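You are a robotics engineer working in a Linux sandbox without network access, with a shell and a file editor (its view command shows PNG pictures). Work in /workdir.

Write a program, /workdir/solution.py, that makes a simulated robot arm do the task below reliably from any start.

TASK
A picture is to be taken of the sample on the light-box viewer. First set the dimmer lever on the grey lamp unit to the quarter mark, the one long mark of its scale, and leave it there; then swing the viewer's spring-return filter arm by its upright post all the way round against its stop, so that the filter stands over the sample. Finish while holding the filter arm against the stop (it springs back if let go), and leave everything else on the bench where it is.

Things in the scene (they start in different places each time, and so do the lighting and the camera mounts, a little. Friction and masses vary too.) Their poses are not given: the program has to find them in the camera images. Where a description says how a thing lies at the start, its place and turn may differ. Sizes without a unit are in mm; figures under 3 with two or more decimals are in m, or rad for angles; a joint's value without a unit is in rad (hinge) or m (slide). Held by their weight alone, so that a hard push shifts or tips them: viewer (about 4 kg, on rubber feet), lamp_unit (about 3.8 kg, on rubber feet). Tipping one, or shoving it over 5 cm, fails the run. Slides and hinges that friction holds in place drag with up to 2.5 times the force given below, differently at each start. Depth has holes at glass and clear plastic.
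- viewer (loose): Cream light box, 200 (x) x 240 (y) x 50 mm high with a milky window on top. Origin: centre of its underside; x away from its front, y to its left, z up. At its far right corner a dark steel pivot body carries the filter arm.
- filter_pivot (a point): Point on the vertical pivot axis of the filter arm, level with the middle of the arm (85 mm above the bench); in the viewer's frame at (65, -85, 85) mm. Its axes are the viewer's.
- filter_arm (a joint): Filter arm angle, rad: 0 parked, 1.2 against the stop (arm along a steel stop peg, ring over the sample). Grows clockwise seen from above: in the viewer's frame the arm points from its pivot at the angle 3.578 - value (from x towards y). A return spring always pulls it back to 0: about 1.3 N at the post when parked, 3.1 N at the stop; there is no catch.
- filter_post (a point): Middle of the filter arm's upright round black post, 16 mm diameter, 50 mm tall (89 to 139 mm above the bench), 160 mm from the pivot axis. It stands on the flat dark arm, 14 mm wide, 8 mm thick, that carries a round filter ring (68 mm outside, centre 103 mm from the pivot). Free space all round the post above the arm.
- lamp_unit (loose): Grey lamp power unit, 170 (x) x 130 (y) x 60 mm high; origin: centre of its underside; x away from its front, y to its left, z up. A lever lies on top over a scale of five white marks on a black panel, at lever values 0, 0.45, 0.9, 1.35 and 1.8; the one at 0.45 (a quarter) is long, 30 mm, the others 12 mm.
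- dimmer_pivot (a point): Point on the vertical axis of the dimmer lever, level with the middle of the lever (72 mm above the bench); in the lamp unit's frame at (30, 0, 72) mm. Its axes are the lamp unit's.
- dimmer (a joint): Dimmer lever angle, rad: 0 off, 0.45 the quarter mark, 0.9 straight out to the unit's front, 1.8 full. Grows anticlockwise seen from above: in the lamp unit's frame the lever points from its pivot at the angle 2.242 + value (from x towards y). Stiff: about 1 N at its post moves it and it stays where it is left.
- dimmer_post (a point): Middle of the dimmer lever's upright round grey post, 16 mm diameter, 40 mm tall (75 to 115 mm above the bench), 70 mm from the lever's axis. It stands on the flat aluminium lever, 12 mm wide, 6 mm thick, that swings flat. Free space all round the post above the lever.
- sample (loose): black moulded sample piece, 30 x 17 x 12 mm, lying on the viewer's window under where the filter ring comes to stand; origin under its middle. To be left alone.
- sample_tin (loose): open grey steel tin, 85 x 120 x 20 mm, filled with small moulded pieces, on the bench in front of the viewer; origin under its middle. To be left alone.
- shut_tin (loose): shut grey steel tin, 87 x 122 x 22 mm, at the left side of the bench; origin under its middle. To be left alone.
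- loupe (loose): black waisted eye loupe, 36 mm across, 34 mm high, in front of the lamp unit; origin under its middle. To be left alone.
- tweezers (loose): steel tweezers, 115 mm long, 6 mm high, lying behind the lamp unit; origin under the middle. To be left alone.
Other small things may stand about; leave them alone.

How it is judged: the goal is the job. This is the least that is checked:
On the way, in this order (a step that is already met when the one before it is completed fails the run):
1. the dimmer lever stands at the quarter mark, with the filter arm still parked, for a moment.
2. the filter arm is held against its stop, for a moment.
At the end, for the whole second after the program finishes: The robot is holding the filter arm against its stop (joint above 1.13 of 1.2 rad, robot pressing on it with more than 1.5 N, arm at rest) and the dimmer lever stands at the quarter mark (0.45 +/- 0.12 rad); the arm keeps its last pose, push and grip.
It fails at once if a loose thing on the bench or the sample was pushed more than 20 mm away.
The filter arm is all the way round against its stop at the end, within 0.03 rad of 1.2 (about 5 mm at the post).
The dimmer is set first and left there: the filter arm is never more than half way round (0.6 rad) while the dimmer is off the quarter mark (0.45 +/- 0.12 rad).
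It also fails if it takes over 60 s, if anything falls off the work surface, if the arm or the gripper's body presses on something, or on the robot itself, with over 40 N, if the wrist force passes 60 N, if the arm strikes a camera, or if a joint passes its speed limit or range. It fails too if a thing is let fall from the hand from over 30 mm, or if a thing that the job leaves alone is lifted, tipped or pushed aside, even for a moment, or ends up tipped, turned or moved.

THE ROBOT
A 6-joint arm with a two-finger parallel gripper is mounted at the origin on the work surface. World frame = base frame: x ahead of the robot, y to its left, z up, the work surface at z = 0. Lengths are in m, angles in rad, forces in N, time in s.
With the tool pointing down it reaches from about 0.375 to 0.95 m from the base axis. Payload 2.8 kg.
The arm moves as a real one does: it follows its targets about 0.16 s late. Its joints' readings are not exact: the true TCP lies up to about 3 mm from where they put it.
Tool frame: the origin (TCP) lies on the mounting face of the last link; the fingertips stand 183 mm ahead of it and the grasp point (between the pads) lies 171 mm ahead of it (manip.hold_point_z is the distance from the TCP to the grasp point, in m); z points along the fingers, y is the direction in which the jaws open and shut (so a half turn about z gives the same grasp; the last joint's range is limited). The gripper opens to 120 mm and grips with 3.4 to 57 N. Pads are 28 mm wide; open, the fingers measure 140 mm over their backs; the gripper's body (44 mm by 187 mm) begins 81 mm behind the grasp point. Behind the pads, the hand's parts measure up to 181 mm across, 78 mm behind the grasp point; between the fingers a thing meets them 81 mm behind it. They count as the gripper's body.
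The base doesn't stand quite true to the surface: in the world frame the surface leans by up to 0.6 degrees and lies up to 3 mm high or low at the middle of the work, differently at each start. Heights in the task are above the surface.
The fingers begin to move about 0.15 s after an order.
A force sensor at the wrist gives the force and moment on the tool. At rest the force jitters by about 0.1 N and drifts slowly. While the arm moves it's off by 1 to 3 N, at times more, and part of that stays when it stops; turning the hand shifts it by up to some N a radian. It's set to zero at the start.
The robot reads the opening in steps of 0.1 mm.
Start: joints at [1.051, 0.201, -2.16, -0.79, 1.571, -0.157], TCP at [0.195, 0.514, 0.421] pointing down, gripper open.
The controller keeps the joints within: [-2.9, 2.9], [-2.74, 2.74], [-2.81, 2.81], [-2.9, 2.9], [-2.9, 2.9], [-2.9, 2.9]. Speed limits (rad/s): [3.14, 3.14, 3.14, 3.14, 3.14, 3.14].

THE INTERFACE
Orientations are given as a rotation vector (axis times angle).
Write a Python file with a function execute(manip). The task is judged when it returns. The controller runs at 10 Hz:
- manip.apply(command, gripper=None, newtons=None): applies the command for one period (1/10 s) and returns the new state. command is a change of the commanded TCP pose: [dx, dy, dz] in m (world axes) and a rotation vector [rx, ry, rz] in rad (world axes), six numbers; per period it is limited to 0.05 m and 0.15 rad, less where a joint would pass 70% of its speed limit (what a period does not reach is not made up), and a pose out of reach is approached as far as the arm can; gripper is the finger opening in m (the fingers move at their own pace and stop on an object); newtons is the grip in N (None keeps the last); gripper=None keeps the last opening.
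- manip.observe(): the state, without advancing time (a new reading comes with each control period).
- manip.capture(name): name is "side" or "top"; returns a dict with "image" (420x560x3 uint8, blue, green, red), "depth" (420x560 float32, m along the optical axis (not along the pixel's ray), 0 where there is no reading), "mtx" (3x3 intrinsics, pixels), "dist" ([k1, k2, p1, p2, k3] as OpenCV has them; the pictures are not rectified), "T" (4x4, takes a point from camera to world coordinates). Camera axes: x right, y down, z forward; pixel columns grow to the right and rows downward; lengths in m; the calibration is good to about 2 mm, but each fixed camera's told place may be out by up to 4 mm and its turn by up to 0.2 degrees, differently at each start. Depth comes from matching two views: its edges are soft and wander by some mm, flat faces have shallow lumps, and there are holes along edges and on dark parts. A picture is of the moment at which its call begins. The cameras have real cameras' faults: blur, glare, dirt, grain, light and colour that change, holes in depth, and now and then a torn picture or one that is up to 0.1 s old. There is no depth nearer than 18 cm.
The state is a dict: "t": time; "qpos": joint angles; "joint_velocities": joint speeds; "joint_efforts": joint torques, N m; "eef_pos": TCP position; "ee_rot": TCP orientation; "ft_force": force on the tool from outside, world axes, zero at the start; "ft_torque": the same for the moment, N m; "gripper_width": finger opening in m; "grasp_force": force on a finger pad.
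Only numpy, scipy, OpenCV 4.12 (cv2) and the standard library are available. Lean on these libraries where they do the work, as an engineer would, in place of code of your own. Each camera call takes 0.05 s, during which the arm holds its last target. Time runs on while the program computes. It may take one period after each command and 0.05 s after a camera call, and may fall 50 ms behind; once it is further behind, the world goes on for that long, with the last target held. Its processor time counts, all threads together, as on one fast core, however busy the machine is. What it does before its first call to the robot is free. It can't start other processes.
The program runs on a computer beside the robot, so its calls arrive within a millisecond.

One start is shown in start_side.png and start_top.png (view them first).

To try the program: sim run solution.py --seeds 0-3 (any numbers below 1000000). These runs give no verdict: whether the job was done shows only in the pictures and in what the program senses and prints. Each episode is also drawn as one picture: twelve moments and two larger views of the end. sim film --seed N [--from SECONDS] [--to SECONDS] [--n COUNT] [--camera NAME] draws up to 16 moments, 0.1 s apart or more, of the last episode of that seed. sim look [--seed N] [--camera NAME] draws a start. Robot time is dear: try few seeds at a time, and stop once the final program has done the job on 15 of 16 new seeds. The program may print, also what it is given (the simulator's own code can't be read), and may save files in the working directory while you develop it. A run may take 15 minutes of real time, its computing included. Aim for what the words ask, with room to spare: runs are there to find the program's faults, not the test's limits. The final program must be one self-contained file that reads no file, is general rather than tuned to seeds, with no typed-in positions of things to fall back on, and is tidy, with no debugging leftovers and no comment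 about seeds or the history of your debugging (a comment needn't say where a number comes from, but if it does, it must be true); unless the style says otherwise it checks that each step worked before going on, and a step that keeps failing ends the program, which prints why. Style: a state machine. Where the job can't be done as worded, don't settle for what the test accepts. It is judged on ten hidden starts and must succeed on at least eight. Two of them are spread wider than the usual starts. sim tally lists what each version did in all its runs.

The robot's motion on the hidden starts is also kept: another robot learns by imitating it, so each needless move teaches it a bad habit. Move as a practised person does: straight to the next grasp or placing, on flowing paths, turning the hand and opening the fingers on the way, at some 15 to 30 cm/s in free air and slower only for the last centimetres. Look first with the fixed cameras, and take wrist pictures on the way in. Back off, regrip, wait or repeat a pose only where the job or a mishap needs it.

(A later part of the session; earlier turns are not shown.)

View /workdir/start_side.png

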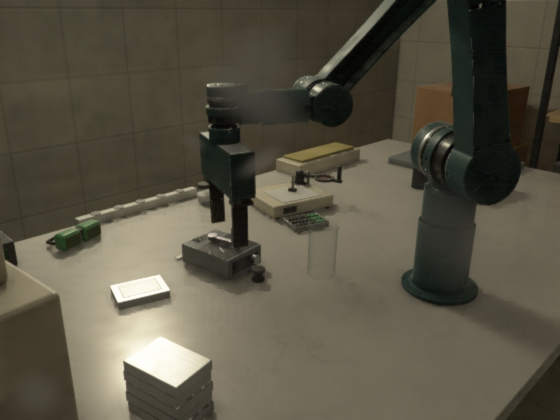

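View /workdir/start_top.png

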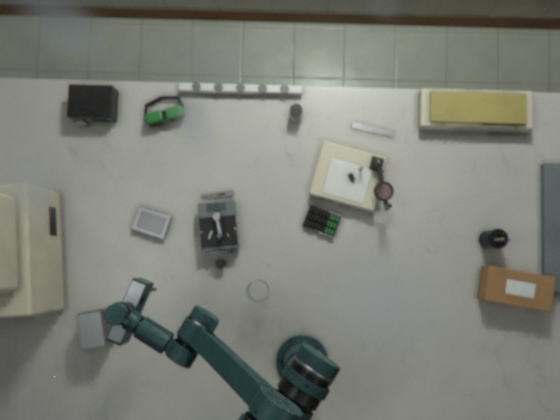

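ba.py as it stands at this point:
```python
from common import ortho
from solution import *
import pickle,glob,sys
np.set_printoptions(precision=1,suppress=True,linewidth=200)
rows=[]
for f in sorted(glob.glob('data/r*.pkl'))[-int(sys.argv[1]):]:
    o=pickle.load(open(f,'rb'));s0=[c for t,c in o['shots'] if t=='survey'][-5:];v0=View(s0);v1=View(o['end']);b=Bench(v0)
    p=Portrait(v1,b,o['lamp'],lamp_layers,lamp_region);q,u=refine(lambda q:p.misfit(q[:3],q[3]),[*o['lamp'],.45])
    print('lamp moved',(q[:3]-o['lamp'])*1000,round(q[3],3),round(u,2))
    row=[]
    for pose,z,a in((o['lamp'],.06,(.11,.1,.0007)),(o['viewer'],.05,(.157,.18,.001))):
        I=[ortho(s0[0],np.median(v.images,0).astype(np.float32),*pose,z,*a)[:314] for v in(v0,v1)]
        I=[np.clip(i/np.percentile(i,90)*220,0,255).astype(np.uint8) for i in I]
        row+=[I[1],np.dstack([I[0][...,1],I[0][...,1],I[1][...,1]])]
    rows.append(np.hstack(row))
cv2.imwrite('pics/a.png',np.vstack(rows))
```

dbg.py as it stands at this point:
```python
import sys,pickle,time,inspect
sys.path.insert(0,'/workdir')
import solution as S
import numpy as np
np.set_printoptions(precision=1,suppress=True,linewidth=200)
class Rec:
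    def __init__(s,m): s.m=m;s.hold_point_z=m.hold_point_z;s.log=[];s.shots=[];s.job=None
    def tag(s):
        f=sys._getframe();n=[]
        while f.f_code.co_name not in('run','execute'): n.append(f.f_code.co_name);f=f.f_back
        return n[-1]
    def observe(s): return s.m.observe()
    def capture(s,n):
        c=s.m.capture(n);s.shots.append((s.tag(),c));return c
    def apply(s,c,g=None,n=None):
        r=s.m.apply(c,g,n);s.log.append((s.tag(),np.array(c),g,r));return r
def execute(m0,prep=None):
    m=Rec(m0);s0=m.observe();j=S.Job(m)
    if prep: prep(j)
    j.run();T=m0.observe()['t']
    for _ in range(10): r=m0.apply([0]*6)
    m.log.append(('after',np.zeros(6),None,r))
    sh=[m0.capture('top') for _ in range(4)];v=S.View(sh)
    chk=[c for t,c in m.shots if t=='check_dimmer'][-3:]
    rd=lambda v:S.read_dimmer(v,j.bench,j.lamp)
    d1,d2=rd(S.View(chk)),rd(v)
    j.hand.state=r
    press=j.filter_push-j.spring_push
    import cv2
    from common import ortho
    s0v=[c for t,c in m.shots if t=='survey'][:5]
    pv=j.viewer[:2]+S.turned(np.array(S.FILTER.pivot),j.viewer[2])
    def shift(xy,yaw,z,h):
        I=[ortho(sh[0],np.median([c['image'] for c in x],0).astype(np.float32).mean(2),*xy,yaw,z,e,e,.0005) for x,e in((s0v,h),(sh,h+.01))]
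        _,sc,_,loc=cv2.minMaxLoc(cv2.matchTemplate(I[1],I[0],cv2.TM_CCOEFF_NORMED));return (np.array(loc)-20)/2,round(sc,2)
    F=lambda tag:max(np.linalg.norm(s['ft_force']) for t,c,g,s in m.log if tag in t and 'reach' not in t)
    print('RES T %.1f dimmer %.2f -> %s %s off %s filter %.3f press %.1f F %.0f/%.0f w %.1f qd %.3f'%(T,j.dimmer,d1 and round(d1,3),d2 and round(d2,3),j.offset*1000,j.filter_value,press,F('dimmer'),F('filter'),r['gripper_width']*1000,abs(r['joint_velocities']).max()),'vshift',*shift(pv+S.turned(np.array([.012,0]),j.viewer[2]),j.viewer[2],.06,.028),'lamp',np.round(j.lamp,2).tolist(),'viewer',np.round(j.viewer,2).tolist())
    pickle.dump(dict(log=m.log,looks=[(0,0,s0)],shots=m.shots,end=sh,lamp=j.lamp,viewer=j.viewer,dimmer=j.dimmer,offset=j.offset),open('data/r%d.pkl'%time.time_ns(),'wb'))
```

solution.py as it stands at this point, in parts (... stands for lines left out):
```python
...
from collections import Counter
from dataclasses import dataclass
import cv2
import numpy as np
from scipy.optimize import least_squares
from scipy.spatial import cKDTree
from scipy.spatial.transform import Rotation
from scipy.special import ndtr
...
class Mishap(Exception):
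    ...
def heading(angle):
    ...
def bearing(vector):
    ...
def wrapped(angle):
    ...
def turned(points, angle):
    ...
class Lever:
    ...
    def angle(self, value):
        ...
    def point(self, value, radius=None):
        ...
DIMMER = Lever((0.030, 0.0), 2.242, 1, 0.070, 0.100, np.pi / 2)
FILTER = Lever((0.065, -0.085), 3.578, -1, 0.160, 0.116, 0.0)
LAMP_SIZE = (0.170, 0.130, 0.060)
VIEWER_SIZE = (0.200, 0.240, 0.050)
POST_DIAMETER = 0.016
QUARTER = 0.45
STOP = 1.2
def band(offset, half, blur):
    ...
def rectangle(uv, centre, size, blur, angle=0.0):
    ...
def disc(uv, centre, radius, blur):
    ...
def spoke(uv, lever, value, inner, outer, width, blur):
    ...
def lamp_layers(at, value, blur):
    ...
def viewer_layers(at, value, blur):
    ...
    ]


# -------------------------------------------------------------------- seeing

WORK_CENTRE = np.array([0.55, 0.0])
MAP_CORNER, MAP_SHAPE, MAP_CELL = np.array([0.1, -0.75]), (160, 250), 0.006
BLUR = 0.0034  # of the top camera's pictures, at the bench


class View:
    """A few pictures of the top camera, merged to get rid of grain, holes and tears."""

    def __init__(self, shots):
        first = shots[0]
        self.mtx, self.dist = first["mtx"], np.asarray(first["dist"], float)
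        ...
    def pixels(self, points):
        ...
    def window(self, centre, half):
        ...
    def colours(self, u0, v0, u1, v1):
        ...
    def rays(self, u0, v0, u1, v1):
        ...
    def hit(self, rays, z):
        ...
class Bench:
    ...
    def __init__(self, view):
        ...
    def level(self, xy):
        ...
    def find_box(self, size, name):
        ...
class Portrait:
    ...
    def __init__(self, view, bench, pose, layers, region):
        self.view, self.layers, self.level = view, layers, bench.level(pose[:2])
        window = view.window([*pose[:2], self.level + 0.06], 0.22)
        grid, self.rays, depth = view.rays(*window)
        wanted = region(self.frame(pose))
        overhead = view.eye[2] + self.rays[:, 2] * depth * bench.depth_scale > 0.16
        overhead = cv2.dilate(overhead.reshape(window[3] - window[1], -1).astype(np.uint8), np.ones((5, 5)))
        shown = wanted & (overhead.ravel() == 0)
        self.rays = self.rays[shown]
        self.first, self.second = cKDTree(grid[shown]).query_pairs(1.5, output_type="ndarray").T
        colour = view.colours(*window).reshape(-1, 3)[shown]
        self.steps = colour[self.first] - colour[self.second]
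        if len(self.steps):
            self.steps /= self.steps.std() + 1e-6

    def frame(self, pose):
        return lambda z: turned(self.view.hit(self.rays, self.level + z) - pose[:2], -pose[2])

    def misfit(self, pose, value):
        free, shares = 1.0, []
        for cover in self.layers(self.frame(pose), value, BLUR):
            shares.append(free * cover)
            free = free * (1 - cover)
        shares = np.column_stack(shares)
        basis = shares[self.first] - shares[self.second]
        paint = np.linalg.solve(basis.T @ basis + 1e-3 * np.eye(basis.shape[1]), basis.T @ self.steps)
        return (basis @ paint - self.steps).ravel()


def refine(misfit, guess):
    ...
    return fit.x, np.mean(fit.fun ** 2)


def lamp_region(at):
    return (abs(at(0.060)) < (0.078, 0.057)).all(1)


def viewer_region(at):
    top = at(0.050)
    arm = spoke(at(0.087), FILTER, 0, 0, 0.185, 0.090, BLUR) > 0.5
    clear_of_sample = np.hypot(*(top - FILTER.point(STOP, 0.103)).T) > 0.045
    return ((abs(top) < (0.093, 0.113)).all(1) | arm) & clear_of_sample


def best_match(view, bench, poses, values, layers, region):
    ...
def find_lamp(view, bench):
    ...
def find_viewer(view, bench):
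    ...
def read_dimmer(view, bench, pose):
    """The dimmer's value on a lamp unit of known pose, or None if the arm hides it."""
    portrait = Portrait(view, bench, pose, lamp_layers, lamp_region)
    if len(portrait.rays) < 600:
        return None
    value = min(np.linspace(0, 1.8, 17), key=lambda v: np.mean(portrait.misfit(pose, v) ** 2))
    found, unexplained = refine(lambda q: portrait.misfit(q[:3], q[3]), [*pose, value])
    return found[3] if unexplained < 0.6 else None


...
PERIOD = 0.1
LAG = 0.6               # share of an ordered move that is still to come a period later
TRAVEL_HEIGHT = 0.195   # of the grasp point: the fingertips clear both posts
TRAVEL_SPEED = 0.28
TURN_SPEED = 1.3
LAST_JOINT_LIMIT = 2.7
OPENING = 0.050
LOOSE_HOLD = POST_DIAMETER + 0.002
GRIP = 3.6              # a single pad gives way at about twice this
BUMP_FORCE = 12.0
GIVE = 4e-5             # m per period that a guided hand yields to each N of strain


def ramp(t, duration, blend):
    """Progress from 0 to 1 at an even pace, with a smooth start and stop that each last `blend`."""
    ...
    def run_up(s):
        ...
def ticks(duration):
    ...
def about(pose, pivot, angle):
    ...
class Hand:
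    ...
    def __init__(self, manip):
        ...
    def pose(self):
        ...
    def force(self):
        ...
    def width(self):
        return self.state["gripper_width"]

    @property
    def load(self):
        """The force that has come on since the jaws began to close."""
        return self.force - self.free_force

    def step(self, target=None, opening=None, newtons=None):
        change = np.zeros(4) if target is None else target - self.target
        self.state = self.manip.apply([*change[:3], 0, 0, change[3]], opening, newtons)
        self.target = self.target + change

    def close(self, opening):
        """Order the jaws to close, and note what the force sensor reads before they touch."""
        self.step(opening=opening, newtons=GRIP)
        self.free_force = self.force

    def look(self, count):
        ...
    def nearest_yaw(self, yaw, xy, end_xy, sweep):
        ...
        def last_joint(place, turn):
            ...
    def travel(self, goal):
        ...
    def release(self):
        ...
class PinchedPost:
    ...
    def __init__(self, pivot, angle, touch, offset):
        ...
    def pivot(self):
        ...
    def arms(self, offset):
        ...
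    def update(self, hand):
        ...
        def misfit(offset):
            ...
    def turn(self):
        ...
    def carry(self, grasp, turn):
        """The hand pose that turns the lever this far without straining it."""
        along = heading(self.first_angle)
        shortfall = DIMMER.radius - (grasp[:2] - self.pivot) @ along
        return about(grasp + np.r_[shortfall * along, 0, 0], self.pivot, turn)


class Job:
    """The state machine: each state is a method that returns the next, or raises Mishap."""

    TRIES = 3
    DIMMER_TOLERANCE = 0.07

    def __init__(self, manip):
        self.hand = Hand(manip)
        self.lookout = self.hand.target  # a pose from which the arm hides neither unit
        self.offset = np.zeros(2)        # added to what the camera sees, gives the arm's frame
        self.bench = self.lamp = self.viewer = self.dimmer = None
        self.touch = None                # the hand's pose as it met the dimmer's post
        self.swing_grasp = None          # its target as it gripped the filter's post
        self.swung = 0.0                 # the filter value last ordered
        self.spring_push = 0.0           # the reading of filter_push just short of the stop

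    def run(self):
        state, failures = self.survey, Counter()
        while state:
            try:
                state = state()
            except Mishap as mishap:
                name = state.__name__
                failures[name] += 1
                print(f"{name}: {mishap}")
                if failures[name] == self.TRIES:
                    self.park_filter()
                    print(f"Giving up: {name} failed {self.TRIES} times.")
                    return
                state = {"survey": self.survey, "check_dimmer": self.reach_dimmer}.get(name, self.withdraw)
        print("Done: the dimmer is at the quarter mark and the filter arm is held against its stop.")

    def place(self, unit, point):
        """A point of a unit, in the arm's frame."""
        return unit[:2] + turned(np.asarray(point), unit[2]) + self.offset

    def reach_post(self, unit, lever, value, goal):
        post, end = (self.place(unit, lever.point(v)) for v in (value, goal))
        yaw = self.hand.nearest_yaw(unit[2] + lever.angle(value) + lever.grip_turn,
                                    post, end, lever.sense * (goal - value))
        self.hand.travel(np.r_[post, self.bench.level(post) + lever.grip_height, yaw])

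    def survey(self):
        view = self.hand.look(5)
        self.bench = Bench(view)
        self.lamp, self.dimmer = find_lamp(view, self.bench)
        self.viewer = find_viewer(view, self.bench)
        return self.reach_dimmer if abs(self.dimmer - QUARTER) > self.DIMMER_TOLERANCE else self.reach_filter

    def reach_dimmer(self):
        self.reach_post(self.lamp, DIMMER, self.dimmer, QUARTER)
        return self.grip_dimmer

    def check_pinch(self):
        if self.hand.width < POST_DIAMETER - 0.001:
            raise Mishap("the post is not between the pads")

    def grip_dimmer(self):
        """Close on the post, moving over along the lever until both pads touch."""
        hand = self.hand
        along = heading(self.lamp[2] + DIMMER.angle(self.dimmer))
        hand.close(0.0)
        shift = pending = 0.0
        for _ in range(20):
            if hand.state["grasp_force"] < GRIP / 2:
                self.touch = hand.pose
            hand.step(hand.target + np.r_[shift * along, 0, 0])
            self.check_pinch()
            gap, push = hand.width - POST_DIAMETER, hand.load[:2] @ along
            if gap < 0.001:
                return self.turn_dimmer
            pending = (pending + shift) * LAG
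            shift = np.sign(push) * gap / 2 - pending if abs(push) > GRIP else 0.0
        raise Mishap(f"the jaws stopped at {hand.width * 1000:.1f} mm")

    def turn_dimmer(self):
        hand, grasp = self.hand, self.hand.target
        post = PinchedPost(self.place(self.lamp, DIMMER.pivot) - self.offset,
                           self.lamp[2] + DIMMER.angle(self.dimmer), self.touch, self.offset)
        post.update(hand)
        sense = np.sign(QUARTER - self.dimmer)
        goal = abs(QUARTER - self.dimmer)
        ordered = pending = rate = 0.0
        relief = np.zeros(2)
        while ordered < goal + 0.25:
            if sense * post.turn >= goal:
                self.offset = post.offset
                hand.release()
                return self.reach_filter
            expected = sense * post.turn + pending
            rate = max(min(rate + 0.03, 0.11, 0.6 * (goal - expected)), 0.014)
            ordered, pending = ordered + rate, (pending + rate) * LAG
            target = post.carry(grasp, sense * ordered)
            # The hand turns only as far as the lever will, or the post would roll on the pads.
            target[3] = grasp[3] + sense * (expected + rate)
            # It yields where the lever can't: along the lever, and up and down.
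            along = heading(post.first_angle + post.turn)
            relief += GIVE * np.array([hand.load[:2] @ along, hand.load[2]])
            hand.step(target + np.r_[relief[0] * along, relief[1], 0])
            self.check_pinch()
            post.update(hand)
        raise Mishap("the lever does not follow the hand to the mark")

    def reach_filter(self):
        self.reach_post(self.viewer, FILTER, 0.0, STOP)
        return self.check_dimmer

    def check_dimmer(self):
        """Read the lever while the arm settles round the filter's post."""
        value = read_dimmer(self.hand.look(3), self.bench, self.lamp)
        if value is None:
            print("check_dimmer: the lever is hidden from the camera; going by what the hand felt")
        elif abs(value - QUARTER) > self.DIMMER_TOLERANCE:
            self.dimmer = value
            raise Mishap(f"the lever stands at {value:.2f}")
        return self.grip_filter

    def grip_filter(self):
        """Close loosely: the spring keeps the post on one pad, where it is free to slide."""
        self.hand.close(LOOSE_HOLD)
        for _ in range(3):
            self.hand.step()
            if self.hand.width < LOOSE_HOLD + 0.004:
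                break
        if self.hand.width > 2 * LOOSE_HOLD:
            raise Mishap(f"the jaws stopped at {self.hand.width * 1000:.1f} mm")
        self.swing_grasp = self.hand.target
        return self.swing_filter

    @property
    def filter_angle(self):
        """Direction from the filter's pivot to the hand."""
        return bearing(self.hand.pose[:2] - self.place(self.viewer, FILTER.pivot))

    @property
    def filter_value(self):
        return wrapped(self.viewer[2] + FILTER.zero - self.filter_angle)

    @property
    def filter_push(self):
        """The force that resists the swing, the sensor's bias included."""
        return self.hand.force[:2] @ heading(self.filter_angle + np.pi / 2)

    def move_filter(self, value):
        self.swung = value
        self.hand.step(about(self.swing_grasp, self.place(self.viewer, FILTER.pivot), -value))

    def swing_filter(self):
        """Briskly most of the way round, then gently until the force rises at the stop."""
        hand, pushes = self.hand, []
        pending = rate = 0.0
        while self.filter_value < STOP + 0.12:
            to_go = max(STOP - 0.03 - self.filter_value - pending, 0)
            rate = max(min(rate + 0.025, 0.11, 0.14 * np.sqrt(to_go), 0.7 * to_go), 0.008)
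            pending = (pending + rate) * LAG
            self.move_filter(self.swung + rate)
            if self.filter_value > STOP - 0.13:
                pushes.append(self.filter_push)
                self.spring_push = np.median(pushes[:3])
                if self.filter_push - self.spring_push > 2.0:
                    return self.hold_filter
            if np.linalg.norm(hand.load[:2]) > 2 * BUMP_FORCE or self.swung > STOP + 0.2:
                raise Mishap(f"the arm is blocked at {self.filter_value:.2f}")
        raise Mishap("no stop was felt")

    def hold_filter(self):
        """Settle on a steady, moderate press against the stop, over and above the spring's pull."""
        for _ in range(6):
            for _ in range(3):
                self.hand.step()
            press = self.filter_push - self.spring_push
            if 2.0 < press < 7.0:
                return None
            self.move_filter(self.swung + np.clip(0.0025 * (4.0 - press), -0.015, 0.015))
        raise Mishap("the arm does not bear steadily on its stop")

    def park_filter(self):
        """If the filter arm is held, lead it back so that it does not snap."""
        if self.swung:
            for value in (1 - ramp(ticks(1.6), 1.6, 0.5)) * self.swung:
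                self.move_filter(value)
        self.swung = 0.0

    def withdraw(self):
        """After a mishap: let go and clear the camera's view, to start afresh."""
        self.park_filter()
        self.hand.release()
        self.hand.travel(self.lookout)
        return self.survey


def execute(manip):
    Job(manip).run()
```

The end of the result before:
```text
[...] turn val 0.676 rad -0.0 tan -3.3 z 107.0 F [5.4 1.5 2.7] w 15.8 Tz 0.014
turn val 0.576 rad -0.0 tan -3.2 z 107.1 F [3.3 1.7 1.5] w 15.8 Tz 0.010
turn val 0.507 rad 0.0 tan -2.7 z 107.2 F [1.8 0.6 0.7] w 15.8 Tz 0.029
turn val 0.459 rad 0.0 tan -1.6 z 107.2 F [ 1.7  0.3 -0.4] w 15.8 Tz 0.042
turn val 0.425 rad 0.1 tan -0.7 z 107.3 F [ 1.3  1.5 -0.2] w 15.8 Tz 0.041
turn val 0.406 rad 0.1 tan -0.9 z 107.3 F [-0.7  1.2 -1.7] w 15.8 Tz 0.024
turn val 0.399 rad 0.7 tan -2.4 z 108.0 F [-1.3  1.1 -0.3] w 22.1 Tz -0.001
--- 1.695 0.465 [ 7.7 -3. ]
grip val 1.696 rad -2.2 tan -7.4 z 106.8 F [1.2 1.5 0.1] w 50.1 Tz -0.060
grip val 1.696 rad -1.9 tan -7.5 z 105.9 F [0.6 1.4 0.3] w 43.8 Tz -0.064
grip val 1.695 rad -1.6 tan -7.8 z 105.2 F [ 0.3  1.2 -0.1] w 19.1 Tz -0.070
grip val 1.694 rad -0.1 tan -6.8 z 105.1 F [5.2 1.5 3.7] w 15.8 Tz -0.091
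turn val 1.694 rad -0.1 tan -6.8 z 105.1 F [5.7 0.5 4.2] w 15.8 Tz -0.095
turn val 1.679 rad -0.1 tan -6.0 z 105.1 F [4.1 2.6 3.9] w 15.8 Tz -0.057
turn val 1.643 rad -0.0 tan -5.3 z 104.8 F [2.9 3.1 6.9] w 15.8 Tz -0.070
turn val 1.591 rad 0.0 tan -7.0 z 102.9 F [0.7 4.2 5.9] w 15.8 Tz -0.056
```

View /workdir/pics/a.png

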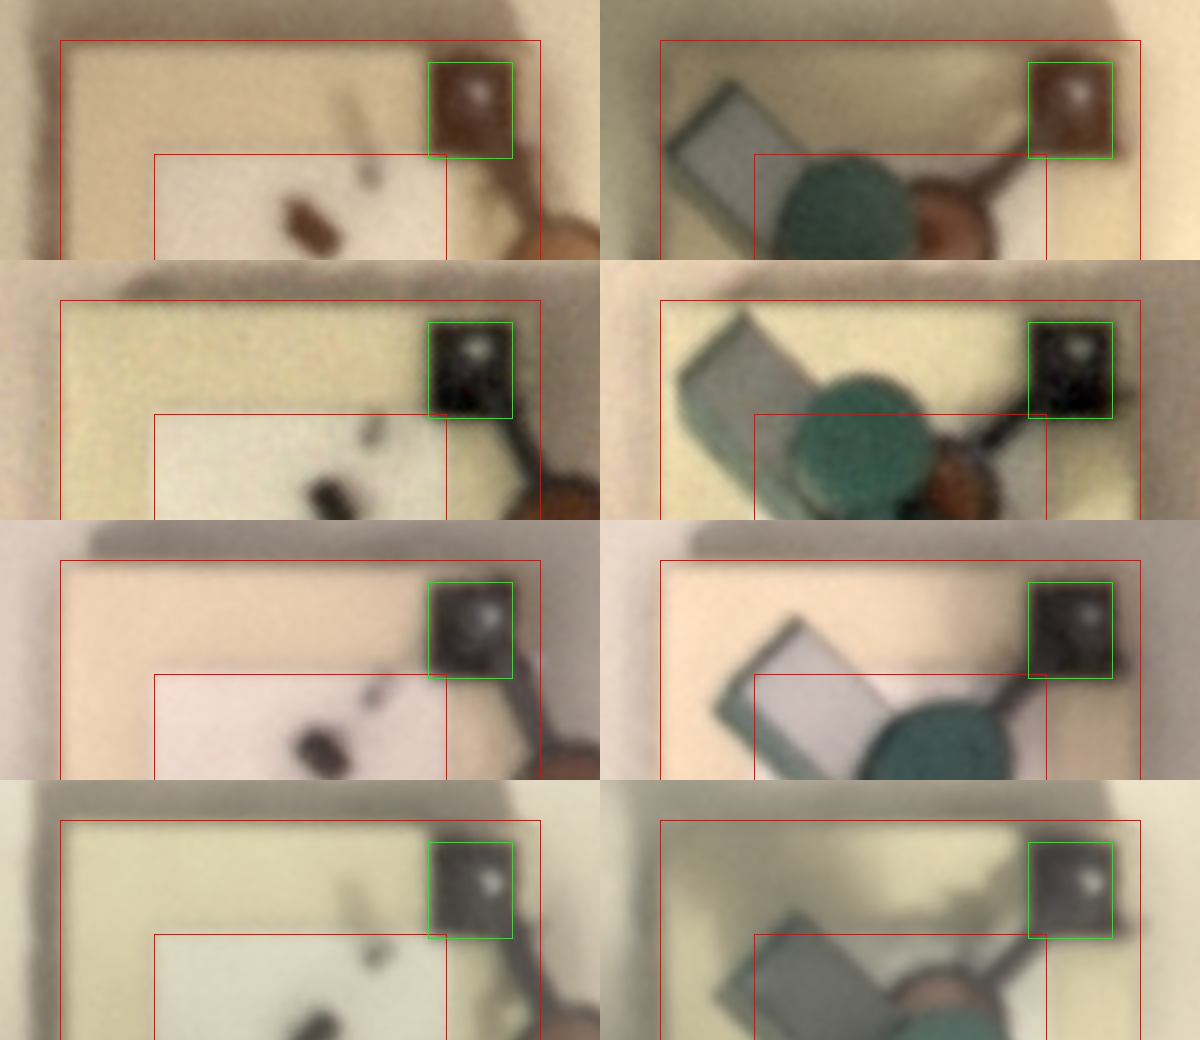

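```bash
cd /workdir; python3 - <<'E'
s=open('solution.py').read()
def rep(a,b):
    global s
    assert s.count(a)==1,a
    s=s.replace(a,b)
def between(a,b,new):
    global s
    i=s.index(a);j=s.index(b,i);s=s[:i]+new+s[j:]
between('''    portrait = Portrait(view, bench, pose, lamp_layers, lamp_region)
    if len''','    value = min(','''    portrait = Portrait(view, bench, pose, lamp_layers, lamp_region)
    if portrait.share_shown(pose, quarter_region) < 0.6:
        return None
''')
rep('''def viewer_region(at):''','''def quarter_region(at):
    return spoke(at(0.074), DIMMER, QUARTER, 0, DIMMER.radius, 0.030, BLUR) > 0.5


def viewer_region(at):''')
between('''        grid, self.rays, depth = view.rays(*window)''','    def misfit(self','''        grid, self.all_rays, depth = view.rays(*window)
        arm = view.eye[2] + self.all_rays[:, 2] * depth * bench.depth_scale > ARM_FLOOR
        arm = cv2.dilate(arm.reshape(window[3] - window[1], -1).astype(np.uint8), np.ones((5, 5)))
        self.shown = arm.ravel() == 0
        used = self.shown & region(self.frame(self.all_rays, pose))
        self.rays = self.all_rays[used]
        self.first, self.second = cKDTree(grid[used]).query_pairs(1.5, output_type="ndarray").T
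        colour = view.colours(*window).reshape(-1, 3)[used]
        self.steps = colour[self.first] - colour[self.second]
        if len(self.steps):
            self.steps /= self.steps.std() + 1e-6

    def frame(self, rays, pose):
        """The function that tells where, in the unit's frame, the rays cross a height."""
        return lambda z: turned(self.view.hit(rays, self.level + z) - pose[:2], -pose[2])

    def share_shown(self, pose, region):
        return self.shown[region(self.frame(self.all_rays, pose))].mean()

''')
rep("self.layers(self.frame(pose), value, BLUR)","self.layers(self.frame(self.rays, pose), value, BLUR)")
rep("BLUR = 0.0034  # of the top camera's pictures, at the bench\n","BLUR = 0.0034     # of the top camera's pictures, at the bench\nARM_FLOOR = 0.16  # whatever is seen above this height over a unit is the robot\n")
rep("GRIP = 3.6 ","GRIP = 3.5 ")
rep('''    def close(self, opening):''','''    def close(self, opening, newtons):''')
rep("self.step(opening=opening, newtons=GRIP)","self.step(opening=opening, newtons=newtons)")
rep('''    def step(self, target''','''    @property
    def pad_force(self):
        return self.state["grasp_force"]

    def step(self, target''')
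s=s[:s.index('class Job:')]+'''class Job:
    """The state machine: each state is a method that returns the next one or raises Mishap.

    survey > reach_dimmer > grip_dimmer > turn_dimmer > reach_filter > check_dimmer
           > grip_filter > swing_filter > hold_filter
    """

    TRIES = 3
    DIMMER_TOLERANCE = 0.07
    STOP_RANGE = 0.08           # how far from its expected place the stop may be felt
    STOP_PAD_FORCE = 2.6        # a pad reads half the push: about 1.6 N from the spring alone
    CREEP = 0.008               # rad per period, onto the stop

    def __init__(self, manip):
        self.hand = Hand(manip)
        self.lookout = self.hand.target  # a pose from which the arm hides neither unit
        self.offset = np.zeros(2)        # added to what the camera sees, gives the arm's frame
        self.bench = self.lamp = self.viewer = self.dimmer = None
        self.failures = Counter()
        self.missed_dimmer = False
        self.touch = None                # the hand's pose as it met the dimmer's post
        self.swing_grasp = None          # its target as it closed round the filter's post
        self.swung = 0.0                 # the filter value last ordered

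    def run(self):
        recovery = {self.survey: self.survey, self.check_dimmer: self.reach_dimmer}
        state = self.survey
        while state:
            try:
                state = state()
            except Mishap as mishap:
                self.failures[state] += 1
                print(f"{state.__name__}: {mishap}")
                if self.failures[state] == self.TRIES:
                    self.park_filter()
                    print(f"Giving up: {state.__name__} failed {self.TRIES} times.")
                    return
                state = recovery.get(state, self.withdraw)
        print("Done: the dimmer is at the quarter mark and the filter arm is held against its stop.")

    # ---- states

    def survey(self):
        view, before = self.hand.look(5), self.dimmer
        self.bench = Bench(view)
        self.viewer = find_viewer(view, self.bench)
        self.lamp, self.dimmer = find_lamp(view, self.bench)
        if self.missed_dimmer and abs(self.dimmer - before) > 0.02:
            # The pads' edges squeezed the post out to the side on which it stood.
            self.offset = self.offset + 0.010 * np.sign(self.dimmer - before) * heading(self.dimmer_angle + np.pi / 2)
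        self.missed_dimmer = False
        return self.reach_dimmer if abs(self.dimmer - QUARTER) > self.DIMMER_TOLERANCE else self.reach_filter

    def reach_dimmer(self):
        self.reach_post(self.lamp, DIMMER, self.dimmer, QUARTER)
        return self.grip_dimmer

    def grip_dimmer(self):
        """Close on the post, moving over along the lever until both pads touch."""
        hand, along = self.hand, heading(self.dimmer_angle)
        slips = self.failures[self.turn_dimmer] + self.failures[self.check_dimmer]
        hand.close(0.0, GRIP * min(1 + slips / 2, 2))
        shift = pending = 0.0
        for _ in range(20):
            if hand.pad_force < GRIP / 2:
                self.touch = hand.pose
            hand.step(hand.target + np.r_[shift * along, 0, 0])
            gap, push = hand.width - POST_DIAMETER, hand.load[:2] @ along
            if gap < -0.001:
                self.missed_dimmer = True
                raise Mishap("the jaws missed the post")
            if gap < 0.001 and hand.pad_force > GRIP / 2:
                return self.turn_dimmer
            pending = (pending + shift) * LAG
            one_pad = hand.pad_force > GRIP / 2 and abs(push) > GRIP
            shift = np.sign(push) * gap / 2 - pending if one_pad else 0.0
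        raise Mishap(f"the jaws stopped at {hand.width * 1000:.1f} mm")

    def turn_dimmer(self):
        """Carry the post round until the hand's own readings put the lever on the mark."""
        hand, grasp = self.hand, self.hand.target
        post = PinchedPost(self.place(self.lamp, DIMMER.pivot) - self.offset,
                           self.dimmer_angle, self.touch, self.offset)
        post.update(hand)
        sense, goal = np.sign(QUARTER - self.dimmer), abs(QUARTER - self.dimmer)
        ordered = pending = rate = 0.0
        relief = np.zeros(2)
        while ordered < goal + 0.25:
            if sense * post.turn > goal - 0.012:
                self.offset = post.offset
                hand.release()
                return self.reach_filter
            expected = sense * post.turn + pending
            rate = max(min(rate + 0.03, 0.11, 0.6 * (goal - expected)), 0.012)
            ordered, pending = ordered + rate, (pending + rate) * LAG
            target = post.carry(grasp, sense * ordered)
            # The hand turns only as far as the lever will, or the post would roll on the pads.
            target[3] = grasp[3] + sense * (expected + rate)
            # It yields where the lever can't: along the lever, and up and down.
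            along = heading(post.first_angle + post.turn)
            relief += GIVE * np.array([hand.load[:2] @ along, hand.load[2]])
            hand.step(target + np.r_[relief[0] * along, relief[1], 0])
            if hand.width < POST_DIAMETER - 0.001:
                self.offset = post.offset
                raise Mishap("the post slipped out of the jaws")
            post.update(hand)
        raise Mishap("the lever does not follow the hand to the mark")

    def reach_filter(self):
        self.reach_post(self.viewer, FILTER, 0.0, STOP)
        return self.check_dimmer

    def check_dimmer(self):
        """Read the lever while the arm settles round the filter's post."""
        value = read_dimmer(self.hand.look(3), self.bench, self.lamp)
        if value is None:
            print("check_dimmer: the camera can't make out the lever; going by what the hand felt")
        elif abs(value - QUARTER) > self.DIMMER_TOLERANCE:
            self.dimmer = value
            raise Mishap(f"the lever stands at {value:.2f}")
        return self.grip_filter

    def grip_filter(self):
        """Close loosely: the spring keeps the post on one pad, where it is free to slide."""
        hand = self.hand
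        hand.close(LOOSE_HOLD, GRIP)
        for _ in range(4):
            hand.step()
            if hand.width < LOOSE_HOLD + 0.006:
                break
        if hand.width > LOOSE_HOLD + 0.020:
            raise Mishap(f"the jaws stopped at {hand.width * 1000:.1f} mm")
        self.swing_grasp = hand.target
        return self.swing_filter

    def swing_filter(self):
        """Briskly most of the way round, then gently until the pad feels the stop."""
        pending = rate = 0.0
        while self.swung < STOP + 2 * self.STOP_RANGE:
            to_go = max(STOP - 0.03 - self.filter_value - pending, 0)
            rate = max(min(rate + 0.025, 0.11, 0.14 * np.sqrt(to_go), 0.7 * to_go), self.CREEP)
            pending = (pending + rate) * LAG
            self.move_filter(self.swung + rate)
            value, force = self.filter_value, self.hand.pad_force
            if value > STOP + self.STOP_RANGE:
                break
            if value > STOP - self.STOP_RANGE and force > self.STOP_PAD_FORCE:
                return self.hold_filter
            if value > 0.2 and force > self.STOP_PAD_FORCE:
                raise Mishap(f"the filter arm is blocked at {value:.2f}")
            if value > 0.2 and not self.feels_spring:
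                raise Mishap("the post is not on the pad")
        raise Mishap("no stop was felt")

    def hold_filter(self):
        """Come to rest on the stop; the pad gives way under its set force, which keeps the press even."""
        for _ in range(5):
            for _ in range(3):
                self.hand.step()
            if self.hand.pad_force > self.STOP_PAD_FORCE and self.hand.width > LOOSE_HOLD + 0.0005:
                return None
            self.move_filter(self.swung + self.CREEP)
        raise Mishap("the filter arm does not bear steadily on its stop")

    def withdraw(self):
        """After a mishap: let go and clear the camera's view, to start afresh."""
        self.park_filter()
        self.hand.release()
        self.hand.travel(self.lookout)
        return self.survey

    # ---- helpers

    def place(self, unit, point):
        """A point of a unit, in the arm's frame."""
        return unit[:2] + turned(np.asarray(point), unit[2]) + self.offset

    def reach_post(self, unit, lever, value, goal):
        post, end = (self.place(unit, lever.point(v)) for v in (value, goal))
        yaw = self.hand.nearest_yaw(unit[2] + lever.angle(value) + lever.grip_turn,
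                                    post, end, lever.sense * (goal - value))
        self.hand.travel(np.r_[post, self.bench.level(post) + lever.grip_height, yaw])

    @property
    def dimmer_angle(self):
        return self.lamp[2] + DIMMER.angle(self.dimmer)

    @property
    def filter_value(self):
        """The filter arm's value, going by where the hand is."""
        angle = bearing(self.hand.pose[:2] - self.place(self.viewer, FILTER.pivot))
        return wrapped(self.viewer[2] + FILTER.zero - angle)

    @property
    def feels_spring(self):
        return self.hand.pad_force > 0.2

    def move_filter(self, value):
        self.swung = value
        self.hand.step(about(self.swing_grasp, self.place(self.viewer, FILTER.pivot), -value))

    def park_filter(self):
        """If the filter arm is held, lead it back so that it does not snap."""
        if self.swung and self.feels_spring:
            for value in (1 - ramp(ticks(1.6), 1.6, 0.5)) * self.swung:
                self.move_filter(value)
        self.swung = 0.0


def execute(manip):
    Job(manip).run()
'''
open('solution.py','w').write(s)
s=open('dbg.py').read()
rep("press=j.filter_push-j.spring_push","press=r['grasp_force']")
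rep("    chk=","    if not any(t=='check_dimmer' for t,c in m.shots): return\n    chk=")
open('dbg.py','w').write(s)
E
sed -n 1,480p solution.py; sim run dbg.py --seeds 20-25 2>&1 | grep -v -e drawn -e printed; python3 ba.py 6
```

```text
"""Set the dimmer to the quarter mark, then hold the filter arm against its stop.

The top camera finds both units by fitting their known shapes to its depth and
colour. Its calibration is too coarse to set the dimmer by, so the dimmer's post
is pinched with the jaws along the lever: closing leaves the lever where it was
seen, and the circle that the hand is then led along shows where the pivot really
is. The filter's post is held loosely between jaws that lie across its arm, and
the stop is found by force. Both units slide under some 10 N, so the grip is light.
"""
from collections import Counter
from dataclasses import dataclass

import cv2
import numpy as np
from scipy.optimize import least_squares
from scipy.spatial import cKDTree
from scipy.spatial.transform import Rotation
from scipy.special import ndtr

cv2.setNumThreads(1)


class Mishap(Exception):
    """A step did not work; the text says why."""


def heading(angle):
    return np.array([np.cos(angle), np.sin(angle)])


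def bearing(vector):
    return np.arctan2(vector[1], vector[0])


def wrapped(angle):
    return (angle + np.pi) % (2 * np.pi) - np.pi


def turned(points, angle):
    """Points (..., 2) turned anticlockwise about the origin."""
    c, s = np.cos(angle), np.sin(angle)
    return points @ np.array([[c, s], [-s, c]])


# ---------------------------------------------------------------- the things

@dataclass(frozen=True)
class Lever:
    """A flat lever with an upright post, in the frame of the unit it is on."""
    pivot: tuple
    zero: float         # direction of the lever at value 0
    sense: int          # +1 if the value grows anticlockwise
    radius: float       # pivot to post
    grip_height: float  # of the grasp point, above the bench
    grip_turn: float    # from the lever's direction to the tool's x axis

    def angle(self, value):
        return self.zero + self.sense * value

    def point(self, value, radius=None):
        return self.pivot + (radius or self.radius) * heading(self.angle(value))


DIMMER = Lever((0.030, 0.0), 2.242, 1, 0.070, 0.100, np.pi / 2)
FILTER = Lever((0.065, -0.085), 3.578, -1, 0.160, 0.116, 0.0)
LAMP_SIZE = (0.170, 0.130, 0.060)
VIEWER_SIZE = (0.200, 0.240, 0.050)
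POST_DIAMETER = 0.016
QUARTER = 0.45
STOP = 1.2


def band(offset, half, blur):
    """How much of a blurred pixel a strip covers, at an offset from the strip's middle."""
    return ndtr((half - offset) / blur) - ndtr((-half - offset) / blur)


def rectangle(uv, centre, size, blur, angle=0.0):
    local = turned(uv - centre, -angle)
    return band(local[:, 0], size[0] / 2, blur) * band(local[:, 1], size[1] / 2, blur)


def disc(uv, centre, radius, blur):
    return band(np.hypot(*(uv - centre).T), radius, blur)


def spoke(uv, lever, value, inner, outer, width, blur):
    middle = lever.point(value, (inner + outer) / 2)
    return rectangle(uv, middle, (outer - inner, width), blur, lever.angle(value))


def lamp_layers(at, value, blur):
    """The lamp unit's painted shapes, topmost first; at(z) is where the pixels cross height z."""
    top, post = at(0.060), DIMMER.point(value)
    return [
        disc(at(0.115), post, 0.008, blur),
        np.max([disc(at(z), post, 0.008, blur) for z in (0.078, 0.090, 0.102)], axis=0),
        disc(at(0.076), DIMMER.pivot, 0.013, blur),
        spoke(at(0.074), DIMMER, value, 0, DIMMER.radius, 0.012, blur),
        spoke(top, DIMMER, QUARTER, 0.051, 0.082, 0.007, blur),
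        sum(spoke(top, DIMMER, mark, 0.069, 0.082, 0.003, blur) for mark in (0, 0.9, 1.35, 1.8)),
        rectangle(top, (-0.021, 0), (0.106, 0.200), blur),  # black panel
        rectangle(top, (0.0645, 0), (0.029, 0.069), blur),  # vent
    ]


def viewer_layers(at, value, blur):
    """The viewer's painted shapes, topmost first."""
    top, arm = at(0.050), at(0.087)
    ring, post = FILTER.point(value, 0.103), FILTER.point(value)
    return [
        np.max([disc(at(z), post, 0.008, blur) for z in (0.092, 0.107, 0.122, 0.137)], axis=0),
        disc(arm, ring, 0.026, blur),
        disc(arm, ring, 0.034, blur),
        spoke(arm, FILTER, value, 0, FILTER.radius, 0.014, blur),
        np.max([rectangle(at(z), FILTER.pivot, (0.048, 0.042), blur) for z in (0.052, 0.066)], axis=0),
        rectangle(top, (-0.020, 0), (0.126, 0.146), blur),  # window
        rectangle(top, 0, VIEWER_SIZE, blur),
    ]


# -------------------------------------------------------------------- seeing

WORK_CENTRE = np.array([0.55, 0.0])
MAP_CORNER, MAP_SHAPE, MAP_CELL = np.array([0.1, -0.75]), (160, 250), 0.006
BLUR = 0.0034     # of the top camera's pictures, at the bench
ARM_FLOOR = 0.16  # whatever is seen above this height over a unit is the robot


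class View:
    """A few pictures of the top camera, merged to get rid of grain, holes and tears."""

    def __init__(self, shots):
        first = shots[0]
        self.mtx, self.dist = first["mtx"], np.asarray(first["dist"], float)
        self.turn, self.eye = first["T"][:3, :3], first["T"][:3, 3]
        self.images = np.array([shot["image"] for shot in shots])
        self.depths = np.array([shot["depth"] for shot in shots])

    def pixels(self, points):
        local = (np.reshape(points, (-1, 3)) - self.eye) @ self.turn
        return cv2.projectPoints(local, np.zeros(3), np.zeros(3), self.mtx, self.dist)[0][:, 0]

    def window(self, centre, half):
        """Pixel bounds (u0, v0, u1, v1) of a level square about a point."""
        corners = self.pixels([np.add(centre, (a, b, 0)) for a in (-half, half) for b in (-half, half)])
        return np.clip([corners.min(0), corners.max(0) + 1], 0, self.depths.shape[:0:-1]).astype(int).ravel()

    def colours(self, u0, v0, u1, v1):
        return np.median(self.images[:, v0:v1, u0:u1], axis=0).astype(np.float32)

    def rays(self, u0, v0, u1, v1):
        """Pixel coordinates, world rays and mean depths (nan if none) in a window."""
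        grid = np.dstack(np.meshgrid(np.arange(u0, u1), np.arange(v0, v1))).reshape(-1, 2)
        flat = cv2.undistortPoints(grid[:, None].astype(np.float32), self.mtx, self.dist)[:, 0]
        depths = self.depths[:, v0:v1, u0:u1]
        count = (depths > 0).sum(0)
        depth = np.where(count > 0, depths.sum(0) / np.maximum(count, 1), np.nan)
        return grid, np.c_[flat, np.ones(len(flat))] @ self.turn.T, depth.ravel()

    def hit(self, rays, z):
        """Where rays cross the level z."""
        return self.eye[:2] + rays[:, :2] * ((z - self.eye[2]) / rays[:, 2])[:, None]


class Bench:
    """The bench's plane, and the heights of what stands on it."""

    def __init__(self, view):
        _, rays, depth = view.rays(*view.window([*WORK_CENTRE, 0], 0.75))
        points = (view.eye + rays * depth[:, None])[np.isfinite(depth)]
        sample = points[(abs(points[:, :2] - WORK_CENTRE) < (0.3, 0.55)).all(1)][::5]
        if len(sample) < 500:
            raise Mishap("the top camera gives too little depth on the bench")
        basis = np.c_[sample[:, :2] - WORK_CENTRE, np.ones(len(sample))]
        plane = np.array([0, 0, np.median(sample[:, 2])])
        for margin in (0.02, 0.008, 0.005):
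            flat = abs(sample[:, 2] - basis @ plane) < margin
            plane = np.linalg.lstsq(basis[flat], sample[flat, 2], rcond=None)[0]
        self.slope = plane[:2]
        # The bench's middle is known to lie near z = 0, which fixes the depth's scale.
        self.depth_scale = view.eye[2] / (view.eye[2] - plane[2])
        points = view.eye + (points - view.eye) * self.depth_scale
        self.xy, self.height = points[:, :2], points[:, 2] - self.level(points[:, :2])

    def level(self, xy):
        return (xy - WORK_CENTRE) @ self.slope

    def find_box(self, size, name):
        """Pose (x, y, yaw up to a half turn) of the box of this size."""
        cell = np.floor((self.xy - MAP_CORNER) / MAP_CELL).astype(int)
        on_map = ((cell >= 0) & (cell < MAP_SHAPE)).all(1)
        index, cells = np.ravel_multi_index(cell[on_map].T, MAP_SHAPE), np.prod(MAP_SHAPE)
        excess = self.height[on_map] - size[2]
        vote = np.select([excess < -0.016, excess < 0.016], [-1.0, 1.0], 0.0)
        votes = np.bincount(index, vote, cells) / np.maximum(np.bincount(index, None, cells), 1)
        votes = votes.reshape(MAP_SHAPE).astype(np.float32)

        reach = int(np.hypot(*size[:2]) / 2 / MAP_CELL) + 6
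        uv = np.mgrid[-reach:reach + 1, -reach:reach + 1].reshape(2, -1).T * MAP_CELL
        matches = []
        for yaw in np.arange(-np.pi / 2, np.pi / 2, np.pi / 24):
            inside = rectangle(uv, 0, size, MAP_CELL / 2, yaw)
            rim = rectangle(uv, 0, np.add(size, 0.05), MAP_CELL / 2, yaw) - inside
            kernel = (inside / inside.sum() - rim / rim.sum()).reshape(2 * reach + 1, -1) / 2
            scores = cv2.filter2D(votes, -1, kernel.astype(np.float32), borderType=cv2.BORDER_CONSTANT)
            _, score, _, (j, i) = cv2.minMaxLoc(scores)
            matches.append((score, *(MAP_CORNER + np.add((i, j), 0.5) * MAP_CELL), yaw))
        score, *pose = max(matches)
        if score < 0.55:
            raise Mishap(f"no box of the {name}'s size is in view")

        near = rectangle(self.xy, pose[:2], np.add(size, 0.05), MAP_CELL, pose[2]) > 0.5
        xy, height = self.xy[near], self.height[near]
        return least_squares(lambda p: size[2] * rectangle(xy, p[:2], size, 0.005, p[2]) - height,
                             pose, loss="cauchy", f_scale=0.008, x_scale=(0.01, 0.01, 0.1), ftol=1e-5).x


class Portrait:
    """The pixels that show one unit, to be compared with its drawn shapes.

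    Only differences between neighbouring pixels count and each shape's colour
    is free, so that light, glare and shadows matter little.
    """

    def __init__(self, view, bench, pose, layers, region):
        self.view, self.layers, self.level = view, layers, bench.level(pose[:2])
        window = view.window([*pose[:2], self.level + 0.06], 0.22)
        grid, self.all_rays, depth = view.rays(*window)
        arm = view.eye[2] + self.all_rays[:, 2] * depth * bench.depth_scale > ARM_FLOOR
        arm = cv2.dilate(arm.reshape(window[3] - window[1], -1).astype(np.uint8), np.ones((5, 5)))
        self.shown = arm.ravel() == 0
        used = self.shown & region(self.frame(self.all_rays, pose))
        self.rays = self.all_rays[used]
        self.first, self.second = cKDTree(grid[used]).query_pairs(1.5, output_type="ndarray").T
        colour = view.colours(*window).reshape(-1, 3)[used]
        self.steps = colour[self.first] - colour[self.second]
        if len(self.steps):
            self.steps /= self.steps.std() + 1e-6

    def frame(self, rays, pose):
        """The function that tells where, in the unit's frame, the rays cross a height."""
        return lambda z: turned(self.view.hit(rays, self.level + z) - pose[:2], -pose[2])

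    def share_shown(self, pose, region):
        return self.shown[region(self.frame(self.all_rays, pose))].mean()

    def misfit(self, pose, value):
        free, shares = 1.0, []
        for cover in self.layers(self.frame(self.rays, pose), value, BLUR):
            shares.append(free * cover)
            free = free * (1 - cover)
        shares = np.column_stack(shares)
        basis = shares[self.first] - shares[self.second]
        paint = np.linalg.solve(basis.T @ basis + 1e-3 * np.eye(basis.shape[1]), basis.T @ self.steps)
        return (basis @ paint - self.steps).ravel()


def refine(misfit, guess):
    """Robust fit of (x, y, yaw[, value]); also the share of the picture's edges left unexplained."""
    fit = least_squares(misfit, guess, x_scale=(0.001, 0.001, 0.01, 0.01)[:len(guess)],
                        loss="cauchy", f_scale=0.5, ftol=3e-4, max_nfev=15)
    return fit.x, np.mean(fit.fun ** 2)


def lamp_region(at):
    return (abs(at(0.060)) < (0.078, 0.057)).all(1)


def quarter_region(at):
    return spoke(at(0.074), DIMMER, QUARTER, 0, DIMMER.radius, 0.030, BLUR) > 0.5


def viewer_region(at):
    top = at(0.050)
    arm = spoke(at(0.087), FILTER, 0, 0, 0.185, 0.090, BLUR) > 0.5
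    clear_of_sample = np.hypot(*(top - FILTER.point(STOP, 0.103)).T) > 0.045
    return ((abs(top) < (0.093, 0.113)).all(1) | arm) & clear_of_sample


def best_match(view, bench, poses, values, layers, region):
    """The portrait, pose and lever value, out of those offered, that fit best."""
    portraits = [(Portrait(view, bench, pose, layers, region), pose) for pose in poses]
    return min(((portrait, pose, value) for portrait, pose in portraits for value in values),
               key=lambda match: np.mean(match[0].misfit(*match[1:]) ** 2))


def find_lamp(view, bench):
    """The lamp unit's pose and the dimmer's value."""
    box = bench.find_box(LAMP_SIZE, "lamp unit")
    portrait, pose, value = best_match(view, bench, (box, box + (0, 0, np.pi)),
                                       np.linspace(0, 1.8, 16), lamp_layers, lamp_region)
    found, unexplained = refine(lambda q: portrait.misfit(q[:3], q[3]), [*pose, value])
    if unexplained > 0.6:
        raise Mishap("the lamp unit's lever and scale can't be made out")
    return found[:3], found[3]


def find_viewer(view, bench):
    """The viewer's pose."""
    box = bench.find_box(VIEWER_SIZE, "viewer")
    portrait, pose, _ = best_match(view, bench, (box, box + (0, 0, np.pi)), [0], viewer_layers, viewer_region)
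    found, unexplained = refine(lambda q: portrait.misfit(q, 0), pose)
    if unexplained > 0.7:
        raise Mishap("the viewer's filter arm can't be made out")
    return found


def read_dimmer(view, bench, pose):
    """The dimmer's value on a lamp unit of known pose, or None if the arm hides it."""
    portrait = Portrait(view, bench, pose, lamp_layers, lamp_region)
    if portrait.share_shown(pose, quarter_region) < 0.6:
        return None
    value = min(np.linspace(0, 1.8, 17), key=lambda v: np.mean(portrait.misfit(pose, v) ** 2))
    found, unexplained = refine(lambda q: portrait.misfit(q[:3], q[3]), [*pose, value])
    return found[3] if unexplained < 0.6 else None


# -------------------------------------------------------------------- moving

PERIOD = 0.1
LAG = 0.6               # share of an ordered move that is still to come a period later
TRAVEL_HEIGHT = 0.195   # of the grasp point: the fingertips clear both posts
TRAVEL_SPEED = 0.28
TURN_SPEED = 1.3
LAST_JOINT_LIMIT = 2.7
OPENING = 0.050
LOOSE_HOLD = POST_DIAMETER + 0.002
GRIP = 3.5              # a single pad gives way at about twice this
BUMP_FORCE = 12.0
GIVE = 4e-5             # m per period that a guided hand yields to each N of strain


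def ramp(t, duration, blend):
    """Progress from 0 to 1 at an even pace, with a smooth start and stop that each last `blend`."""
    blend = min(blend, duration / 2)

    def run_up(s):
        s = np.maximum(s, 0)
        return np.where(s < blend, (s - blend / np.pi * np.sin(np.pi * s / blend)) / 2, s - blend / 2)

    return (run_up(t) - run_up(t - duration + blend)) / (duration - blend)


def ticks(duration):
    return np.arange(1, np.ceil(duration / PERIOD) + 1) * PERIOD


def about(pose, pivot, angle):
    """A hand pose carried round an upright axis."""
    return np.r_[pivot + turned(pose[:2] - pivot, angle), pose[2], pose[3] + angle]


class Hand:
    """The downward-pointing hand; a pose is its grasp point and its yaw, (x, y, z, yaw)."""

    def __init__(self, manip):
        self.manip = manip
        self.state = manip.observe()
        self.target = np.r_[self.state["eef_pos"] - np.array([0, 0, manip.hold_point_z]), self.pose[3]]
        self.free_force = self.force

    @property
    def pose(self):
        axes = Rotation.from_rotvec(self.state["ee_rot"]).as_matrix()
        return np.r_[self.state["eef_pos"] + self.manip.hold_point_z * axes[:, 2], bearing(axes[:, 0])]

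    @property
    def force(self):
        return np.asarray(self.state["ft_force"])

    @property
    def width(self):
        return self.state["gripper_width"]

    @property
    def load(self):
        """The force that has come on since the jaws began to close."""
        return self.force - self.free_force

    @property
    def pad_force(self):
        return self.state["grasp_force"]

    def step(self, target=None, opening=None, newtons=None):
        change = np.zeros(4) if target is None else target - self.target
        self.state = self.manip.apply([*change[:3], 0, 0, change[3]], opening, newtons)
        self.target = self.target + change

    def close(self, opening, newtons):
        """Order the jaws to close, and note what the force sensor reads before they touch."""
        self.step(opening=opening, newtons=newtons)
        self.free_force = self.force

    def look(self, count):
        return View([self.manip.capture("top") for _ in range(count)])

    def nearest_yaw(self, yaw, xy, end_xy, sweep):
        """Of the yaws that give the same grasp, the nearest that the last joint can also sweep on from."""
        def last_joint(place, turn):
            return self.state["qpos"][5] + bearing(place) - bearing(self.target) - (turn - self.target[3])

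        options = self.target[3] + wrapped(yaw - self.target[3]) + np.pi * np.arange(-2, 3)
        usable = [y for y in options
                  if max(abs(last_joint(xy, y)), abs(last_joint(end_xy, y + sweep))) < LAST_JOINT_LIMIT]
        return min(usable, key=lambda y: abs(y - self.target[3]))

    def travel(self, goal):
        """Up, round the base and down to a pose in one flowing move, the jaws opening on the way."""
        start = self.target
        polar = np.array([[np.hypot(*p[:2]), bearing(p), p[3]] for p in (start, goal)])
        span = polar[1] - polar[0]
        distance = np.hypot(span[0], span[1] * polar[:, 0].mean())
        across = max(distance / TRAVEL_SPEED, abs(span[2]) / TURN_SPEED, 0.5) + 0.5
        rise, delay = (0.7, 0.3) if start[2] < TRAVEL_HEIGHT else (across, 0.0)
        descent, descent_start = 0.9, delay + across - 0.4
        t = ticks(descent_start + descent)
        radius, angle, yaw = (polar[0] + np.outer(ramp(t - delay, across, 0.5), span)).T
        z = (start[2] + (TRAVEL_HEIGHT - start[2]) * ramp(t, rise, 0.35)
             + (goal[2] - TRAVEL_HEIGHT) * ramp(t - descent_start, descent, 0.45))
        free = self.force[2]
        for now, pose in zip(t, np.c_[(radius * heading(angle)).T, z, yaw]):
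            self.step(pose, OPENING)
            if now < descent_start:
                free += (self.force[2] - free) / 3
            elif self.force[2] - free > BUMP_FORCE:
                self.step(np.r_[pose[:2], self.pose[2] + 0.005, pose[3]])
                raise Mishap("the fingers came down on something")

    def release(self):
        """Open the jaws, and return once they are off the post."""
        for _ in range(6):
            self.step(opening=OPENING)
            if self.width > POST_DIAMETER + 0.003:
                return


# ------------------------------------------------------------------- the job

class PinchedPost:
    """The dimmer's post, pinched along its lever, as a gauge of the camera's error.

    The jaws keep the post centred along the lever and friction keeps it in place
    across it, so every pose of the hand must put the post on the lever's circle.
    """

    def __init__(self, pivot, angle, touch, offset):
        """`pivot` and `angle` are as seen; `touch` is the hand's pose as the jaws met the post."""
        self.seen_pivot, self.first_angle, self.touch = pivot, angle, touch
        self.prior = self.offset = offset
        self.poses = []

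    @property
    def pivot(self):
        return self.seen_pivot + self.offset

    def arms(self, offset):
        """From the pivot to the post at each of the hand's poses, if the camera's error is `offset`."""
        poses, pivot = np.array(self.poses), self.seen_pivot + offset
        seat = (pivot + DIMMER.radius * heading(self.first_angle) - self.touch[:2]) @ heading(self.touch[3])
        return poses[:, :2] + seat * heading(poses[:, 3]).T - pivot

    def update(self, hand):
        pose = hand.pose
        # If the jaws are forced apart, the post lies on the pad that is pushed.
        jaw_axis = heading(pose[3] + np.pi / 2)
        side = np.sign(hand.load[:2] @ jaw_axis)
        pose[:2] += side * jaw_axis * max(hand.width - POST_DIAMETER, 0) / 2
        self.poses.append(pose)

        def misfit(offset):
            off_circle = np.linalg.norm(self.arms(offset), axis=1) - DIMMER.radius
            return np.r_[off_circle / 0.0007, (offset - self.prior) / 0.005]

        self.offset = least_squares(misfit, self.offset, x_scale=0.001, max_nfev=4).x

    @property
    def turn(self):
        """How far the lever has turned since it was gripped."""
        return wrapped(bearing(self.arms(self.offset)[-1]) - self.first_angle)
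seed 20: ran (15.47 s, 0.57 s of it while the program computed)
  peaks (forces smoothed over 0.04 s; joint_speed as a share of its limit): {'wrist_N': 7.93, 'joint_speed': 0.45}
    Done: the dimmer is at the quarter mark and the filter arm is held against its stop.
    RES T 12.8 dimmer 1.33 -> 0.453 0.454 off [1.1 4.2] filter 1.222 press 3.5 F 8/9 w 21.0 qd 0.001 vshift [-1.  0.] 0.97 lamp [0.54, -0.28, -0.1] viewer [0.56, 0.2, -0.27]
seed 21: ran (15.39 s, 0.69 s of it while the program computed)
  peaks (forces smoothed over 0.04 s; joint_speed as a share of its limit): {'wrist_N': 10.08, 'joint_speed': 0.45}
    Done: the dimmer is at the quarter mark and the filter arm is held against its stop.
    RES T 12.7 dimmer 1.51 -> 0.403 0.401 off [-6.3 -5.4] filter 1.235 press 3.5 F 11/9 w 21.9 qd 0.001 vshift [-0.5  0. ] 0.99 lamp [0.58, 0.41, -0.45] viewer [0.52, -0.09, 0.11]
seed 22: ran (16.62 s, 0.62 s of it while the program computed)
  peaks (forces smoothed over 0.04 s; joint_speed as a share of its limit): {'wrist_N': 9.67, 'joint_speed': 0.45}
    Done: the dimmer is at the quarter mark and the filter arm is held against its stop.
    RES T 13.9 dimmer 1.42 -> 0.409 0.414 off [ 6.4 -0.8] filter 1.227 press 3.5 F 11/7 w 22.1 qd 0.001 vshift [-0.5 -0.5] 0.97 lamp [0.59, -0.26, 0.25] viewer [0.58, 0.33, 0.23]
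seed 23: ran (14.57 s, 0.68 s of it while the program computed)
  peaks (forces smoothed over 0.04 s; joint_speed as a share of its limit): {'wrist_N': 10.07, 'joint_speed': 0.47}
    Done: the dimmer is at the quarter mark and the filter arm is held against its stop.
    RES T 11.9 dimmer 1.37 -> 0.398 0.398 off [-0.9  2.1] filter 1.222 press 3.5 F 11/13 w 20.9 qd 0.001 vshift [-0.5  0. ] 0.99 lamp [0.61, 0.24, -0.3] viewer [0.54, -0.13, -0.39]
seed 24: ran (16.37 s, 0.57 s of it while the program computed)
  peaks (forces smoothed over 0.04 s; joint_speed as a share of its limit): {'wrist_N': 10.18, 'joint_speed': 0.46}
    Done: the dimmer is at the quarter mark and the filter arm is held against its stop.
    RES T 13.7 dimmer 1.59 -> 0.465 0.465 off [ 4.8 -6.6] filter 1.242 press 3.5 F 10/6 w 21.9 qd 0.001 vshift [-0.5  0. ] 0.98 lamp [0.54, -0.21, -0.65] viewer [0.5, 0.34, 0.43]
seed 25: ran (14.92 s, 0.62 s of it while the program computed)
  peaks (forces smoothed over 0.04 s; joint_speed as a share of its limit): {'wrist_N': 10.11, 'joint_speed': 0.44}
    Done: the dimmer is at the quarter mark and the filter arm is held against its stop.
    RES T 12.2 dimmer 1.20 -> 0.42 0.422 off [7.  1.2] filter 1.209 press 3.5 F 11/8 w 22.6 qd 0.001 vshift [ 0.  -0.5] 0.99 lamp [0.46, 0.12, 0.39] viewer [0.52, -0.3, -0.21]
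6 run
lamp moved [-0.1  0.  -0.1] 0.401 0.12
lamp moved [-0.1 -0.2  0.6] 0.398 0.09
lamp moved [-0.3 -0.2 -1.8] 0.454 0.14
lamp moved [ 0.  -0.2  1.1] 0.414 0.18
lamp moved [-0.3 -0.5 -7.6] 0.465 0.14
lamp moved [0.2 0.1 2.6] 0.422 0.1
```

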